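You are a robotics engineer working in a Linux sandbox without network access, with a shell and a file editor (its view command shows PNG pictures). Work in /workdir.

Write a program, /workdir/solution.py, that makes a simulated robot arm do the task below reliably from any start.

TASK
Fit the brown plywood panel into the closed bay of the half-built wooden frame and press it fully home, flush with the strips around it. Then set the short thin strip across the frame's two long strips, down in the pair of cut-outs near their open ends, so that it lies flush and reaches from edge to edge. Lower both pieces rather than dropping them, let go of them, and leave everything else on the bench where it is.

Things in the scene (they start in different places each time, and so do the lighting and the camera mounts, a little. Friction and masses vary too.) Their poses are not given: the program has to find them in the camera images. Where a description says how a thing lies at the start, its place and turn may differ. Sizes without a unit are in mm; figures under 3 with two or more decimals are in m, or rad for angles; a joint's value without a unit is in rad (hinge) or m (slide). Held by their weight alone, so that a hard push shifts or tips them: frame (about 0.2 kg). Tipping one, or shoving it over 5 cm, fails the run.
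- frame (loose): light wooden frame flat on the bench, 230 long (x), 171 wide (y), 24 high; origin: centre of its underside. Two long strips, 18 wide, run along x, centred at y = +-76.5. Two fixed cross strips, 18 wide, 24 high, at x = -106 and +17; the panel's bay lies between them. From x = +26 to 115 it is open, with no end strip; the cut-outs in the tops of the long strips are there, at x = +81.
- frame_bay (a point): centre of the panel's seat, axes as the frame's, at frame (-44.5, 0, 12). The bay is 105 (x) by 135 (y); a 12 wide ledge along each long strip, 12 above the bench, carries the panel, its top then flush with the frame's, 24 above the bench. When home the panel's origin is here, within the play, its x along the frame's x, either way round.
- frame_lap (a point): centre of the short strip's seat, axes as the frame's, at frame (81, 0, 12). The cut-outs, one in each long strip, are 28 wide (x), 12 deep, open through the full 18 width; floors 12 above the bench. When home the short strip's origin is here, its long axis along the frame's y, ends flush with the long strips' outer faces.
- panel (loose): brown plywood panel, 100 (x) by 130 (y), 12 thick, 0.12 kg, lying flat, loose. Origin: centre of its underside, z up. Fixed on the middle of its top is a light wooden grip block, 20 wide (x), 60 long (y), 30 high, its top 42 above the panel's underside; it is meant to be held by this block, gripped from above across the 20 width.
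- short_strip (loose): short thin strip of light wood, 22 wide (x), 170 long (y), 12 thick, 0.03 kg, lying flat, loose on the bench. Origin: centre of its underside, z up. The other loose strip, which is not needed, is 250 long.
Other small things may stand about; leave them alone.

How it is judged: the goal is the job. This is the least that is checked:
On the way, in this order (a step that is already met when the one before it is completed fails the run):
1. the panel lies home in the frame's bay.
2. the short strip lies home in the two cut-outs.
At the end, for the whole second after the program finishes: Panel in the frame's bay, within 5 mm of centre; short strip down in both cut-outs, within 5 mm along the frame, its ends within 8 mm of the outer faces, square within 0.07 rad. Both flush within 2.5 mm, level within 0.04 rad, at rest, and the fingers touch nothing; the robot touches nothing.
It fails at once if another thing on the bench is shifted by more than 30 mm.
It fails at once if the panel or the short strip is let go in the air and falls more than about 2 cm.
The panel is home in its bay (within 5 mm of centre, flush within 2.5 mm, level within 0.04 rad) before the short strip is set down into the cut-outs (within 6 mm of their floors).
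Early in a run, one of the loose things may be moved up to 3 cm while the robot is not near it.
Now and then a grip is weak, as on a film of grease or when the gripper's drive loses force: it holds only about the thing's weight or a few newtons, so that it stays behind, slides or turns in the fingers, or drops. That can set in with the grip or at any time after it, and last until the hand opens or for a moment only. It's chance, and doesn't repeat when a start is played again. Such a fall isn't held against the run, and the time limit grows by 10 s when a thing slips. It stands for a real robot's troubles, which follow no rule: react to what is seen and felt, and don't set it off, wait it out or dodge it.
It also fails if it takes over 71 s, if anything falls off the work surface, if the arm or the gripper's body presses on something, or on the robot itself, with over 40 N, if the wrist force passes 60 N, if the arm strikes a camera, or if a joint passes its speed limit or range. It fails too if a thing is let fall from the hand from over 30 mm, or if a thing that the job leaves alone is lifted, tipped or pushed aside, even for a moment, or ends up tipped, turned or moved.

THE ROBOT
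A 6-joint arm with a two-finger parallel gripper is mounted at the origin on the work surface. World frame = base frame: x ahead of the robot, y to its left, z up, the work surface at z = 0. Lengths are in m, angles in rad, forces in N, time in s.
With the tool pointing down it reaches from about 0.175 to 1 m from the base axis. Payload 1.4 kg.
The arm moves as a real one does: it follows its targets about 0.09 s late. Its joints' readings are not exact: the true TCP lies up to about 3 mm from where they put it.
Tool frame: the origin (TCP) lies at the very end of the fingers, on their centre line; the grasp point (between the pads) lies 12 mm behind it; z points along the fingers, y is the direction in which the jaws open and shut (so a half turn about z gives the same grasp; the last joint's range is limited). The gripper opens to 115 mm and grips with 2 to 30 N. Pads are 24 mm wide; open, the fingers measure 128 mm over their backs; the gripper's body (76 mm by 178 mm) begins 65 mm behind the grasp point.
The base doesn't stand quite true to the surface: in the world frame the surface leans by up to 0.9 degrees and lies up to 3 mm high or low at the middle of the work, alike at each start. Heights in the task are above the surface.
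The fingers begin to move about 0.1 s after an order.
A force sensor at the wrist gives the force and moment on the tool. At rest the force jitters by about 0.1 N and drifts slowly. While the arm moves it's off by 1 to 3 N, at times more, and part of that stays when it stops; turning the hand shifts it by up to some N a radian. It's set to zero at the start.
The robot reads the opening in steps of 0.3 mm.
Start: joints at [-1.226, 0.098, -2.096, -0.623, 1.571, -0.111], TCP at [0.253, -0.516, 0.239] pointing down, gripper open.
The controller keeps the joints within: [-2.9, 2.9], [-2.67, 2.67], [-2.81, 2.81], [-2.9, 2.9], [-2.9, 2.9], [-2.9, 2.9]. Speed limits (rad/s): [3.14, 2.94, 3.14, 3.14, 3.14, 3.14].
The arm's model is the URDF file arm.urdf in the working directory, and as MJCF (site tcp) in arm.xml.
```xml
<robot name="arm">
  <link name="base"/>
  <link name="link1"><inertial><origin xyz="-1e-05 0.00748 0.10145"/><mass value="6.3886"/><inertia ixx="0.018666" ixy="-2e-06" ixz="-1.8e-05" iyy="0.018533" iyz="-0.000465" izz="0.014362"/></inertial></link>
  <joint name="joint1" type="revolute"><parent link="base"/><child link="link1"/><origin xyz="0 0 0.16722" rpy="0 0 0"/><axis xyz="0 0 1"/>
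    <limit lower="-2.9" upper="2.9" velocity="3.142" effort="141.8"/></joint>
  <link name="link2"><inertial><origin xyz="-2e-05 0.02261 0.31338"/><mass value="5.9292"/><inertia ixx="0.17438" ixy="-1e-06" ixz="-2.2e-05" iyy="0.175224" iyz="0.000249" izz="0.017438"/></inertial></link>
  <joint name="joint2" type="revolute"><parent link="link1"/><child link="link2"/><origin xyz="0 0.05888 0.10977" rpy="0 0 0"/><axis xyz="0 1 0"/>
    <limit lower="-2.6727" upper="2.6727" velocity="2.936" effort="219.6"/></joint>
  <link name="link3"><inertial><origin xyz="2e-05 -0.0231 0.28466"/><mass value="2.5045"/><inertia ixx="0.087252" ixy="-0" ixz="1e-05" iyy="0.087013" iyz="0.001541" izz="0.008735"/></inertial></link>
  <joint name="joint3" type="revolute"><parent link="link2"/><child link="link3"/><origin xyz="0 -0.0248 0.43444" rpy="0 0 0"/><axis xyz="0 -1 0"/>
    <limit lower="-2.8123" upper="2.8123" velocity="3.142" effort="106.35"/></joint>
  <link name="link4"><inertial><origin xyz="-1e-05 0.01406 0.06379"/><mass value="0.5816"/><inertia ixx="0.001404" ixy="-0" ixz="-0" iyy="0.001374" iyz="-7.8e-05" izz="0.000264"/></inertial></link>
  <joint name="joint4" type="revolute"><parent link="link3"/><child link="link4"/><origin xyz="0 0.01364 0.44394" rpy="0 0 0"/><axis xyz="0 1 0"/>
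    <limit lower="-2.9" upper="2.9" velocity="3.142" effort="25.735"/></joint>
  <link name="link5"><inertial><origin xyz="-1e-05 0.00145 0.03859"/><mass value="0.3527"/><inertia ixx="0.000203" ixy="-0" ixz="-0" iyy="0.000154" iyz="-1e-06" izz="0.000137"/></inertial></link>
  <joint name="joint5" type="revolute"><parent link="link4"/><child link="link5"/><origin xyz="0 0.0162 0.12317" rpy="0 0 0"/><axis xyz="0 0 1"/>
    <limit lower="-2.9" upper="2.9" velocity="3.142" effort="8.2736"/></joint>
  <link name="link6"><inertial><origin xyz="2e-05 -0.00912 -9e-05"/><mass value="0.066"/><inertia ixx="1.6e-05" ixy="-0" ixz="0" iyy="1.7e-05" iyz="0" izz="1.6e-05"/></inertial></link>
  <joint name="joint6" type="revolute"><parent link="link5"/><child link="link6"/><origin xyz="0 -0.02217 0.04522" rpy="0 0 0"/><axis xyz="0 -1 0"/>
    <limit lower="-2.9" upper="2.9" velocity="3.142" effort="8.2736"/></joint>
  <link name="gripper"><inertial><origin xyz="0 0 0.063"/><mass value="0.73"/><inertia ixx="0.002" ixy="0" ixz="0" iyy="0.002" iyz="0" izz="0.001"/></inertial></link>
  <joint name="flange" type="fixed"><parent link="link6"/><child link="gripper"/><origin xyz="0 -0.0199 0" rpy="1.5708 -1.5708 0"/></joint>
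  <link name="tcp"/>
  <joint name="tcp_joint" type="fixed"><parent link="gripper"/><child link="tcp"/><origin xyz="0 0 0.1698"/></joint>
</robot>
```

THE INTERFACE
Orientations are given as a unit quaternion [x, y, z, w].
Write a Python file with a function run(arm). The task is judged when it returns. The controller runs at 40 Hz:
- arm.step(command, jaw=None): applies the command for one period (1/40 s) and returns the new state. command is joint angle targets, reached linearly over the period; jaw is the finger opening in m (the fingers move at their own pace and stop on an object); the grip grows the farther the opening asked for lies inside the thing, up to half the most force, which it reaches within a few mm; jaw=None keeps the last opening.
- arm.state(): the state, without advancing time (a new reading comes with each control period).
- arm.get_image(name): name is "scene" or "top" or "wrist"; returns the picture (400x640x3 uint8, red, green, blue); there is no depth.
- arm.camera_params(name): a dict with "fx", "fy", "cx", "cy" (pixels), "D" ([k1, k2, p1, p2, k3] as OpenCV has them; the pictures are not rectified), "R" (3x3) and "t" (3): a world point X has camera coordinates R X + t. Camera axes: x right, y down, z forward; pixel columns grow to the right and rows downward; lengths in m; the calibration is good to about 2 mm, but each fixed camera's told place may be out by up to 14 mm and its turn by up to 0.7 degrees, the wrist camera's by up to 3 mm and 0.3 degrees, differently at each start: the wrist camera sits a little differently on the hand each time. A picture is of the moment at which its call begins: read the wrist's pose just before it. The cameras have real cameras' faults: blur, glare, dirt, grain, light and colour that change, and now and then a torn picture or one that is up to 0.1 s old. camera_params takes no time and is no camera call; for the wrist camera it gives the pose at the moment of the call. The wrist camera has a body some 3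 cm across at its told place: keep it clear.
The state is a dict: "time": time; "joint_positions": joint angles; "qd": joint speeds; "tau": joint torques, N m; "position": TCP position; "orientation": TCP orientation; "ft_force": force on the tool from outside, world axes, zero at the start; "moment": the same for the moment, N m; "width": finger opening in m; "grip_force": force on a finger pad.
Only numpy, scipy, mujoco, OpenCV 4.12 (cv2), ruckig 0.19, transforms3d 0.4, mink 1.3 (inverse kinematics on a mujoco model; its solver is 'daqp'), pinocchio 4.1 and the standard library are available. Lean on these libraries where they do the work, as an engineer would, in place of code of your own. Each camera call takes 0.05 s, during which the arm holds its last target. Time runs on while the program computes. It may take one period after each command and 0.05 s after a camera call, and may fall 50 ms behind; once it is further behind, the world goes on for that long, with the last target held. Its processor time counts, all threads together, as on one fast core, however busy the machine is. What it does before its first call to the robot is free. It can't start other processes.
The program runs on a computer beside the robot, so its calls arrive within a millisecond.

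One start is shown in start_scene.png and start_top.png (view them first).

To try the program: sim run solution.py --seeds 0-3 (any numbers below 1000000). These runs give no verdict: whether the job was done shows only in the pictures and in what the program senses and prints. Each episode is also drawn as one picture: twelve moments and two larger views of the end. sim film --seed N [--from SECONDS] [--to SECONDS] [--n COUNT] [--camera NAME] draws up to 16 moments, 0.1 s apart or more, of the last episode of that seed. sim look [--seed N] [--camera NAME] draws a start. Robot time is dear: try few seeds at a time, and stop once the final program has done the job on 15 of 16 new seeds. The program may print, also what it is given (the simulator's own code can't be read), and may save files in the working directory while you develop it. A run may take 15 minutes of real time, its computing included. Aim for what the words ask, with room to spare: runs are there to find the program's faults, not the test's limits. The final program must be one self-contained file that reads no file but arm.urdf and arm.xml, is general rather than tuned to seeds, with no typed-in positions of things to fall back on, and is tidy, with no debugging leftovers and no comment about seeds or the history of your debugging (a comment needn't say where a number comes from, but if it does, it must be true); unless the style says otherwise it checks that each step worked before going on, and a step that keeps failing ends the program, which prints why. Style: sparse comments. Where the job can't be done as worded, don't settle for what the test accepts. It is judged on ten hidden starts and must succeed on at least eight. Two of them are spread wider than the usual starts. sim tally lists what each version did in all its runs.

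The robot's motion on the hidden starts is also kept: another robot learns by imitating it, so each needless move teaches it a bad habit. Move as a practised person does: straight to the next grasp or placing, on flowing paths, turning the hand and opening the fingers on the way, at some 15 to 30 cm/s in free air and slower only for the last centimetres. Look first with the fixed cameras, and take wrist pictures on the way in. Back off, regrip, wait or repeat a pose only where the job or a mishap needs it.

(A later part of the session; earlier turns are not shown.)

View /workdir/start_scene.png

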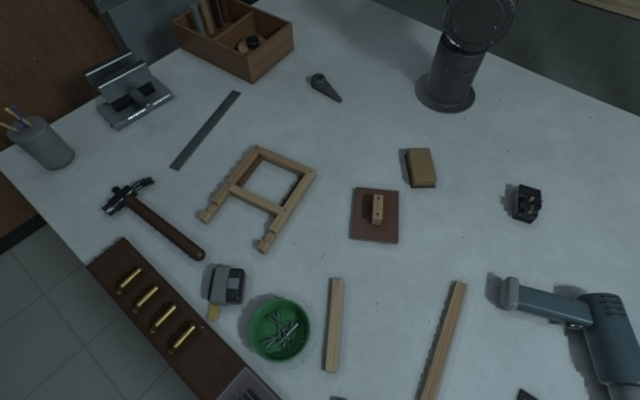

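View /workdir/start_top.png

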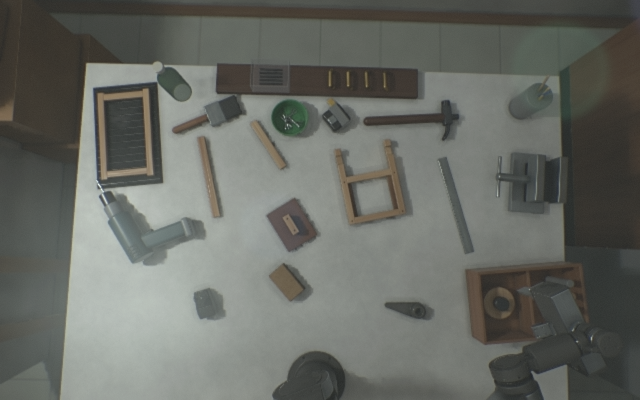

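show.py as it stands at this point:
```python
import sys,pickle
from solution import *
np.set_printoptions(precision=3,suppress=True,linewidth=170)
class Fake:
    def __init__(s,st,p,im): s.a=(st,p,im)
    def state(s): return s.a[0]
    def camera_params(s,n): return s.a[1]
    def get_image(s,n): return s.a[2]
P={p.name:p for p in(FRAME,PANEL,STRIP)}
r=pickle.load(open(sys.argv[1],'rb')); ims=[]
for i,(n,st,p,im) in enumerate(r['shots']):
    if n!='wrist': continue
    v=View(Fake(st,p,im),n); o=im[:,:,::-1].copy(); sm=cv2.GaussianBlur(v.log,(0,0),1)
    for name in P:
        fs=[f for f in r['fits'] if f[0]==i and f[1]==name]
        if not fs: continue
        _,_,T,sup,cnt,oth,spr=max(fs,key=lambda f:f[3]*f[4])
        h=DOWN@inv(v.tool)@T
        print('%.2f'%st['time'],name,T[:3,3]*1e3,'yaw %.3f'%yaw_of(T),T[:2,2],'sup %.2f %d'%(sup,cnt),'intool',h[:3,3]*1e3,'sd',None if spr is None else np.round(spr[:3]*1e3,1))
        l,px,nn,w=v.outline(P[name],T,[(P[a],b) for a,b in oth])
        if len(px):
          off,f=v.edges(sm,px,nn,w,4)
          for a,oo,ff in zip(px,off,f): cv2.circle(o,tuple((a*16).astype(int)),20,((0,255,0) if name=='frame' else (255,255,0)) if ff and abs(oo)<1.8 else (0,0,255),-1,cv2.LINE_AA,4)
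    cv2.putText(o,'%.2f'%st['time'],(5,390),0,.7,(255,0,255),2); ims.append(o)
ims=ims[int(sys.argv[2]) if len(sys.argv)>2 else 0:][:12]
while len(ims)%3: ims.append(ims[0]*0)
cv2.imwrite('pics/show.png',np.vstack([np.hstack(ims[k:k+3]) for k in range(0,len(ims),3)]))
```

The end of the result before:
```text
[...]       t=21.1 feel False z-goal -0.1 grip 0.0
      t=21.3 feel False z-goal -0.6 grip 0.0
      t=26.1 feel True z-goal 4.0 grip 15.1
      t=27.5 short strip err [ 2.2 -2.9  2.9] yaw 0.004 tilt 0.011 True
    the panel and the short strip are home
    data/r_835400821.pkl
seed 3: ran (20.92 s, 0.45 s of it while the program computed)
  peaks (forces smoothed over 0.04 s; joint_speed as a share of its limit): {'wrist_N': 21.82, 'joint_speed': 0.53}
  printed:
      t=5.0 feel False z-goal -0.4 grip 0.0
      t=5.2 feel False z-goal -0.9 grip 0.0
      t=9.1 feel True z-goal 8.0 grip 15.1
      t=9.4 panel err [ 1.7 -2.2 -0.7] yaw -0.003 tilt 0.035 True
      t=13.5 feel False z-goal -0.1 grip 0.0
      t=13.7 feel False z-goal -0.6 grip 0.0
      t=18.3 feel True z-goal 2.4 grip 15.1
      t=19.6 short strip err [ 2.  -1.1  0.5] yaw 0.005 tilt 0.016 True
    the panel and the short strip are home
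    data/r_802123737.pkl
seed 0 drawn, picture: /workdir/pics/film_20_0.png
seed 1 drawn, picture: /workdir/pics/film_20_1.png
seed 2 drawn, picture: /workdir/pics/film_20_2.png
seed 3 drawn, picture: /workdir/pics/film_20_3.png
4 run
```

```bash
cd /workdir; python show.py data/r_844929843.pkl 2| head -40; cp pics/show.png pics/s0.png; python show.py data/r_831846046.pkl 2| head -40; cp pics/show.png pics/s1.png;python show.py data/r_835400821.pkl 2| head -40
```

View /workdir/pics/s0.png

View /workdir/pics/s1.png

View /workdir/pics/show.png

```text
3.71 panel [550.756 172.212   1.323] yaw 2.007 [0.004 0.007] sup 0.91 134 intool [   4.642    2.982 -115.438] sd [0.2 0.1 0.6]
4.56 panel [550.296 171.482  -0.119] yaw 2.004 [0.004 0.012] sup 0.89 108 intool [  0.405  -0.781 -54.578] sd [0.1 0.1 0.3]
7.33 frame [574.406 -85.391  -4.99 ] yaw -0.250 [0.005 0.001] sup 0.76 159 intool [ -12.861  -47.249 -101.766] sd [0.3 0.1 0.6]
7.33 panel [534.483 -58.999  77.569] yaw 2.831 [0.004 0.021] sup 0.80 70 intool [ -0.244  -1.235 -19.122] sd [0.1 0.2 0.3]
8.03 frame [577.223 -83.613  -3.529] yaw -0.266 [0.002 0.005] sup 0.79 154 intool [  2.272 -48.973 -55.666] sd [0.1 0.1 0.4]
8.03 panel [530.804 -72.657  33.431] yaw 2.890 [0.006 0.013] sup 0.90 83 intool [  1.099  -1.183 -18.847] sd [0.1 0.1 0.3]
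9.11 frame [577.5   -83.131  -0.919] yaw -0.265 [ 0.014 -0.007] sup 1.00 93 intool [  1.726 -44.538 -29.653] sd [0.1 0.1 0.2]
9.11 panel [536.387 -72.689  11.539] yaw 2.875 [0.033 0.014] sup 0.84 89 intool [  0.78   -2.161 -17.093] sd [0.1 0.1 0.4]
10.63 short strip [415.398  63.109   2.535] yaw 0.105 [-0.002 -0.   ] sup 1.00 75 intool [   4.013    3.641 -113.527] sd [0.2 1.3 1.9]
11.48 short strip [416.128  63.308   2.384] yaw 0.095 [-0.001  0.   ] sup 1.00 104 intool [  0.044  -1.285 -53.158] sd [0.1 0.5 1.1]
14.61 frame [576.444 -84.613  -0.916] yaw -0.268 [0.006 0.001] sup 0.75 94 intool [ -4.331  74.673 -80.718] sd [0.3 0.2 0.7]
14.61 short strip [650.393 -99.01   74.958] yaw -0.265 [-0.003  0.002] sup 0.89 32 intool [ 0.2   -0.827 -5.142] sd [0.2 4.  1.8]
15.33 frame [576.722 -84.13   -0.812] yaw -0.265 [ 0.01 -0.  ] sup 0.99 74 intool [  1.66   78.614 -42.235] sd [0.2 0.2 0.5]
15.33 short strip [ 653.701 -105.787   35.051] yaw -0.252 [-0.001 -0.023] sup 0.97 36 intool [ 0.195 -1.21  -6.084] sd [0.2 4.  1.6]
17.68 frame [575.375 -85.519  -2.54 ] yaw -0.256 [0.01  0.002] sup 0.83 110 intool [  -1.864   81.092 -118.05 ] sd [0.2 0.2 0.5]
17.68 short strip [ 657.973 -106.212   20.826] yaw -0.261 [-0.043 -0.13 ] sup 0.80 70 intool [  0.164  -4.063 -94.792] sd [0.2 0.3 2.2]
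17.86 frame [575.294 -85.45   -2.82 ] yaw -0.256 [0.009 0.004] sup 0.83 96 intool [  -1.813   80.547 -117.347] sd [0.3 0.2 0.6]
17.86 short strip [ 657.705 -106.278   19.171] yaw -0.265 [-0.039 -0.122] sup 0.89 79 intool [  0.035  -4.414 -95.277] sd [0.2 0.4 1.9]
19.16 short strip [ 657.456 -107.058   19.119] yaw 2.878 [-0.039 -0.147] sup 0.98 87 intool [ -15.788    0.649 -120.087] sd [0.2 0.4 2.1]
20.28 short strip [ 657.594 -107.548   16.338] yaw 2.876 [-0.02  -0.107] sup 0.92 72 intool [ -8.466  -0.666 -55.604] sd [0.1 0.6 1.9]
20.81 short strip [ 657.748 -106.895   15.132] yaw 2.877 [-0.011 -0.112] sup 0.95 74 intool [ -5.355   0.043 -55.248] sd [0.1 0.5 2. ]
22.86 frame [577.942 -85.799  -2.917] yaw -0.255 [-0.002 -0.006] sup 0.67 76 intool [ -3.263  81.272 -79.44 ] sd [0.2 0.2 0.5]
22.86 short strip [ 657.938 -106.722   66.518] yaw 2.883 [-0.001 -0.017] sup 0.97 34 intool [ 0.118 -1.285 -9.934] sd [0.2 4.  2. ]
23.58 frame [578.221 -84.435  -0.902] yaw -0.266 [ 0.003 -0.003] sup 0.99 75 intool [  1.494  78.901 -45.953] sd [0.2 0.2 0.5]
23.58 short strip [ 655.668 -106.126   35.434] yaw 2.883 [0.008 0.013] sup 1.00 37 intool [ 0.132 -1.416 -9.401] sd [0.2 4.  1.7]
25.93 frame [577.601 -84.901  -0.382] yaw -0.264 [ 0.014 -0.006] sup 0.86 128 intool [  -0.239   80.318 -115.874] sd [0.2 0.2 0.5]
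25.93 short strip [ 659.249 -105.234   17.521] yaw 2.885 [-0.035 -0.103] sup 0.89 81 intool [  1.34   -3.827 -98.057] sd [0.2 0.4 2. ]
26.11 frame [577.576 -84.85   -0.327] yaw -0.264 [ 0.017 -0.007] sup 0.87 130 intool [  -0.19    79.776 -114.843] sd [0.2 0.2 0.5]
26.11 short strip [ 659.307 -105.222   18.896] yaw 2.883 [-0.039 -0.12 ] sup 0.92 84 intool [  1.372  -4.423 -95.54 ] sd [0.2 0.4 1.8]
27.41 short strip [ 736.949 -163.254   23.471] yaw 0.122 [0.075 0.034] sup 0.51 37 intool [ -50.219  -89.202 -111.958] sd [1.4 1.1 7.4]
27.74 short strip [ 659.009 -104.93    10.159] yaw 2.883 [-0.063  0.003] sup 0.98 64 intool [ -15.672    1.193 -128.935] sd [0.3 0.3 3.2]
28.91 short strip [ 659.88  -105.067   11.3  ] yaw 2.879 [-0.087  0.004] sup 0.88 49 intool [ -0.706   1.645 -52.096] sd [0.3 0.6 6. ]
30.88 frame [595.044 -90.488  -4.265] yaw -0.257 [0.001 0.002] sup 0.40 49 intool [ -1.554  67.079 -71.316] sd [0.3 0.2 0.9]
30.88 short strip [ 658.779 -106.793   63.427] yaw 2.876 [-0.04   0.007] sup 0.89 33 intool [-0.031 -1.479 -6.45 ] sd [0.2 4.  1.7]
31.88 frame [580.481 -86.874  -2.38 ] yaw -0.249 [-0.  0.] sup 0.48 60 intool [ -1.25   78.474 -81.144] sd [0.4 0.2 0.6]
31.88 short strip [ 657.668 -106.513   72.094] yaw 2.873 [0.003 0.012] sup 0.92 33 intool [-0.033 -1.313 -6.832] sd [0.2 4.  1.7]
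32.11 frame [595.418 -90.694  -2.437] yaw -0.255 [0.003 0.002] sup 0.46 64 intool [ -1.03   62.576 -80.267] sd [0.4 0.2 0.7]
32.11 short strip [ 657.316 -106.419   71.187] yaw 2.873 [0.006 0.014] sup 0.92 33 intool [-0.031 -1.305 -6.664] sd [0.2 4.  1.7]
32.33 frame [595.398 -90.679  -2.406] yaw -0.255 [0.003 0.002] sup 0.46 64 intool [ -1.021  62.559 -80.144] sd [0.4 0.2 0.7]
32.33 short strip [ 657.28  -106.407   71.167] yaw 2.873 [0.007 0.017] sup 0.92 33 intool [-0.029 -1.297 -6.583] sd [0.2 4.  1.7]
3.68 panel [711.534  90.481  -5.18 ] yaw 0.348 [0.001 0.005] sup 0.84 106 intool [   2.574   10.084 -121.818] sd [0.2 0.2 0.5]
4.53 panel [709.324  86.721  -2.135] yaw 0.348 [0.011 0.007] sup 0.95 116 intool [  2.675  -3.129 -50.874] sd [0.1 0.1 0.2]
7.66 frame [ 531.869 -188.024    0.747] yaw 0.256 [-0.003  0.003] sup 0.77 104 intool [ 18.171  33.951 -96.051] sd [0.3 0.1 0.7]
7.66 panel [ 495.617 -178.855   76.548] yaw 0.250 [ 0.007 -0.021] sup 0.75 69 intool [  0.215   1.38  -20.15 ] sd [0.1 0.2 0.4]
8.45 frame [ 531.279 -186.788   -1.772] yaw 0.257 [-0.003 -0.004] sup 0.99 102 intool [ -0.432  46.382 -60.249] sd [0.1 0.2 0.2]
8.45 panel [ 487.918 -199.509   38.289] yaw 0.261 [ 0.014 -0.024] sup 0.80 74 intool [  0.488   1.119 -20.284] sd [0.1 0.1 0.3]
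9.75 frame [ 530.968 -186.633   -1.478] yaw 0.256 [-0.002 -0.006] sup 1.00 80 intool [ -0.416  44.543 -29.739] sd [0.1 0.1 0.2]
9.75 panel [ 489.358 -198.74    17.176] yaw 0.258 [ 0.061 -0.029] sup 0.71 68 intool [  0.627   1.248 -11.02 ] sd [0.1 0.2 0.5]
10.95 frame [ 530.362 -186.79    -2.283] yaw 0.258 [ 0.006 -0.003] sup 0.89 180 intool [   0.663   45.048 -116.972] sd [0.1 0.1 0.3]
10.95 panel [ 489.581 -197.667   12.137] yaw 0.260 [ 0.033 -0.053] sup 0.82 99 intool [   0.696    2.835 -102.571] sd [0.2 0.2 0.6]
12.07 panel [ 489.451 -197.617   11.661] yaw 0.259 [ 0.049 -0.054] sup 0.79 119 intool [   5.882    0.982 -129.272] sd [0.2 0.1 0.7]
13.28 panel [ 490.191 -197.495   10.813] yaw 0.260 [ 0.03  -0.058] sup 0.89 102 intool [  2.587   2.658 -54.085] sd [0.2 0.1 0.4]
15.10 frame [ 534.434 -186.523    1.803] yaw 0.258 [0.008 0.013] sup 0.89 144 intool [  0.28   47.009 -85.81 ] sd [0.1 0.1 0.3]
15.10 panel [ 491.231 -200.591   66.855] yaw 0.253 [-0.001  0.02 ] sup 0.82 75 intool [  1.568   1.549 -20.789] sd [0.1 0.2 0.3]
15.82 frame [ 533.194 -186.076   -1.837] yaw 0.259 [ 0.003 -0.002] sup 0.97 101 intool [  3.185  45.024 -62.869] sd [0.1 0.2 0.2]
15.82 panel [ 491.16  -197.695   40.492] yaw 0.258 [ 0.004 -0.008] sup 0.84 77 intool [  1.721   1.467 -20.51 ] sd [0.1 0.1 0.3]
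17.18 frame [ 533.149 -185.885   -1.539] yaw 0.258 [ 0.002 -0.006] sup 1.00 79 intool [  1.39   45.224 -30.556] sd [0.1 0.1 0.2]
17.18 panel [ 490.792 -197.999   14.783] yaw 0.264 [0.059 0.007] sup 0.85 82 intool [  1.497   1.24  -14.041] sd [0.1 0.1 0.4]
18.35 frame [ 532.983 -186.188   -1.675] yaw 0.258 [ 0.007 -0.001] sup 1.00 144 intool [   5.397   45.553 -116.634] sd [0.1 0.1 0.3]
18.35 panel [ 491.519 -197.663   11.082] yaw 0.264 [0.025 0.001] sup 0.94 119 intool [   5.219    2.57  -103.744] sd [0.2 0.2 0.4]
20.32 short strip [499.791 198.656   4.053] yaw 2.223 [-0.     0.002] sup 0.94 77 intool [  -1.019   -1.339 -111.15 ] sd [0.1 0.3 1. ]
21.18 short strip [500.561 198.32    4.673] yaw 2.207 [-0.001  0.   ] sup 1.00 100 intool [  1.71   -1.006 -52.173] sd [ 0.1 19.9  1.3]
24.60 frame [ 531.529 -193.572   -1.279] yaw 0.262 [0.005 0.004] sup 0.90 84 intool [-19.004  84.014 -81.459] sd [0.3 0.2 0.8]
24.60 short strip [ 607.405 -158.44    70.691] yaw -2.913 [-0.011  0.038] sup 1.00 26 intool [-1.501  2.026 -9.748] sd [0.3 4.  2.8]
25.39 frame [ 531.435 -191.911   -1.358] yaw 0.262 [ 0.009 -0.001] sup 0.85 84 intool [ -1.994  82.264 -47.608] sd [0.2 0.2 0.5]
25.39 short strip [ 608.017 -168.615   34.356] yaw -2.887 [ 0.016 -0.058] sup 1.00 26 intool [  2.69    2.297 -12.02 ] sd [0.3 4.  2.3]
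25.92 frame [ 530.678 -192.134   -2.518] yaw 0.261 [ 0.014 -0.002] sup 0.94 68 intool [  2.516  84.509 -51.645] sd [0.4 0.3 1. ]
25.92 short strip [ 610.093 -170.743   37.202] yaw -2.876 [ 0.003 -0.013] sup 1.00 26 intool [  2.69    2.219 -12.017] sd [0.3 4.  1.9]
28.47 frame [ 530.801 -192.247   -1.68 ] yaw 0.260 [0.016 0.   ] sup 0.95 143 intool [   2.527   83.484 -117.283] sd [0.2 0.1 0.4]
28.47 short strip [ 611.387 -176.581    7.052] yaw -2.877 [-0.012 -0.009] sup 0.98 60 intool [  -2.882    1.557 -108.647] sd [0.3 4.7 6.5]
28.64 frame [ 530.791 -192.253   -1.755] yaw 0.259 [0.017 0.001] sup 0.98 143 intool [   2.086   82.898 -116.212] sd [0.2 0.1 0.4]
28.64 short strip [ 611.393 -176.381    7.498] yaw -2.879 [-0.01  -0.012] sup 0.98 60 intool [  -3.115    0.922 -106.878] sd [0.2 4.7 6.4]
29.62 short strip [ 610.469 -173.197   12.631] yaw 0.263 [0.01  0.001] sup 0.99 87 intool [   3.935    0.565 -128.63 ] sd [0.2 2.9 2.8]
30.80 short strip [ 610.734 -172.523    9.229] yaw 0.262 [ 0.007 -0.002] sup 0.97 78 intool [  0.473  -0.736 -57.151] sd [ 0.1 20.   1.6]
32.83 frame [ 531.017 -192.095    2.626] yaw 0.263 [ 0.006 -0.006] sup 0.95 69 intool [  0.833  82.081 -66.97 ] sd [0.4 0.3 1.1]
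32.83 short strip [ 608.366 -172.356   64.097] yaw 0.266 [-0.007  0.014] sup 1.00 24 intool [-0.082  2.006 -5.829] sd [0.3 4.  1.9]
33.88 frame [ 530.996 -192.065   -1.537] yaw 0.260 [ 0.01  -0.001] sup 1.00 112 intool [  0.228  81.267 -80.135] sd [0.2 0.1 0.4]
33.88 short strip [ 607.534 -172.036   72.668] yaw 0.265 [-0.003  0.011] sup 1.00 26 intool [-0.082  2.05  -6.04 ] sd [0.3 4.  1.8]
34.70 frame [ 531.442 -191.832   -1.14 ] yaw 0.262 [ 0.012 -0.003] sup 0.69 47 intool [ -0.798  82.109 -42.893] sd [0.3 0.3 0.6]
34.70 short strip [ 608.83  -171.099   35.242] yaw 0.260 [0.001 0.008] sup 1.00 25 intool [-0.085  2.065 -6.36 ] sd [0.3 4.  1.8]
3.60 panel [602.423 105.772  -2.914] yaw 0.764 [0.008 0.006] sup 0.99 135 intool [  -1.891   -3.903 -119.716] sd [0.1 0.2 0.5]
4.45 panel [602.789 105.923  -1.884] yaw 0.755 [0.014 0.003] sup 0.98 120 intool [  0.626   0.9   -52.36 ] sd [0.1 0.1 0.3]
7.45 frame [ 450.635 -134.754    1.626] yaw -0.258 [-0.001  0.001] sup 0.75 102 intool [  0.203  34.326 -95.108] sd [0.2 0.2 0.6]
7.45 panel [ 416.189 -126.225   76.695] yaw -0.205 [-0.002 -0.026] sup 0.83 73 intool [ -1.224  -0.936 -19.947] sd [0.1 0.2 0.3]
8.25 frame [ 454.436 -130.755   -1.448] yaw -0.226 [-0.002 -0.001] sup 0.55 65 intool [ -5.712  47.381 -60.706] sd [0.1 0.3 0.3]
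8.25 panel [ 406.419 -123.912   39.812] yaw -0.255 [ 0.004 -0.013] sup 0.97 86 intool [ -0.264  -0.959 -19.616] sd [0.1 0.1 0.3]
9.70 frame [ 452.837 -130.269   -1.359] yaw -0.220 [-0.002 -0.   ] sup 0.71 55 intool [ -0.475  39.841 -26.322] sd [0.1 0.2 0.3]
9.70 panel [ 407.765 -122.451   11.037] yaw -0.242 [0.013 0.062] sup 0.43 36 intool [  1.982  -5.78  -13.713] sd [0.4 0.3 1.3]
10.90 frame [ 454.108 -128.382   -1.493] yaw -0.260 [ 0.005 -0.001] sup 0.53 104 intool [  -2.306   43.448 -116.036] sd [0.3 0.2 0.7]
10.90 panel [ 408.495 -125.574   12.012] yaw -0.288 [0.071 0.055] sup 0.31 33 intool [   5.164   -1.649 -102.574] sd [0.4 0.9 1.6]
11.85 panel [ 396.408 -124.362   10.234] yaw 2.877 [0.076 0.227] sup 0.88 108 intool [   6.473  -14.674 -130.678] sd [0.2 0.4 0.7]
13.07 panel [ 396.822 -124.608   11.034] yaw 2.882 [0.068 0.195] sup 0.93 106 intool [ -7.245   1.757 -51.485] sd [0.2 0.1 0.3]
15.04 frame [ 442.421 -124.725   -3.931] yaw -0.260 [ 0.002 -0.003] sup 0.93 128 intool [  -8.402   33.906 -101.666] sd [0.2 0.1 0.5]
15.04 panel [ 408.632 -114.708   74.672] yaw 2.883 [-0.008 -0.04 ] sup 0.90 80 intool [ -4.724  -1.036 -23.014] sd [0.1 0.2 0.3]
15.74 frame [ 443.243 -125.57    -2.81 ] yaw -0.262 [ 0.    -0.005] sup 0.99 108 intool [ -7.314  45.834 -59.464] sd [0.1 0.1 0.2]
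15.74 panel [ 398.273 -112.628   34.352] yaw 2.881 [ 0.001 -0.006] sup 1.00 83 intool [ -4.656  -0.93  -22.358] sd [0.1 0.2 0.3]
17.09 frame [ 443.117 -125.137   -1.454] yaw -0.260 [ 0.005 -0.002] sup 1.00 85 intool [ -5.573  42.572 -26.38 ] sd [0.1 0.1 0.3]
17.09 panel [ 399.001 -113.441   12.159] yaw 2.886 [-0.028 -0.037] sup 0.68 65 intool [ -4.101  -3.01  -12.653] sd [0.2 0.2 0.8]
19.27 short strip [360.889 238.109   1.286] yaw 0.723 [-0.001  0.004] sup 0.96 112 intool [  -7.094   -5.787 -114.751] sd [0.1 0.3 1.1]
20.12 short strip [362.084 239.08    1.784] yaw 0.713 [0.001 0.004] sup 0.97 72 intool [  0.42    2.964 -52.533] sd [0.1 0.4 1.4]
23.67 frame [ 446.324 -134.486    3.078] yaw -0.274 [ 0.001 -0.003] sup 0.90 87 intool [ 15.272 -70.288 -76.332] sd [0.2 0.3 0.7]
23.67 short strip [ 517.447 -135.575   73.765] yaw -0.233 [-0.001  0.011] sup 1.00 32 intool [-0.056 -0.609 -5.86 ] sd [0.3 4.  1.8]
24.39 frame [ 442.934 -126.893    0.496] yaw -0.260 [ 0.003 -0.007] sup 0.58 65 intool [ -6.444 -86.483 -46.786] sd [0.2 0.3 0.9]
24.39 short strip [ 524.079 -156.41    41.433] yaw -0.280 [0.006 0.018] sup 1.00 26 intool [-0.058 -0.445 -5.698] sd [0.3 4.  1.7]
24.97 frame [ 442.886 -125.371   -1.029] yaw -0.260 [ 0.004 -0.006] sup 0.98 96 intool [ -1.927 -81.925 -46.413] sd [0.1 0.2 0.5]
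24.97 short strip [ 521.25  -147.729   39.477] yaw -0.260 [0.003 0.019] sup 1.00 26 intool [-0.053 -0.421 -5.976] sd [0.3 4.  1.8]
27.42 frame [ 442.337 -125.768   -0.992] yaw -0.260 [ 0.009 -0.002] sup 0.97 190 intool [  -0.083  -82.283 -116.65 ] sd [0.1 0.1 0.4]
27.42 short strip [ 522.153 -150.009   13.096] yaw -0.256 [-0.011 -0.   ] sup 0.97 84 intool [   3.263    1.095 -102.739] sd [0.2 2.9 2.4]
```

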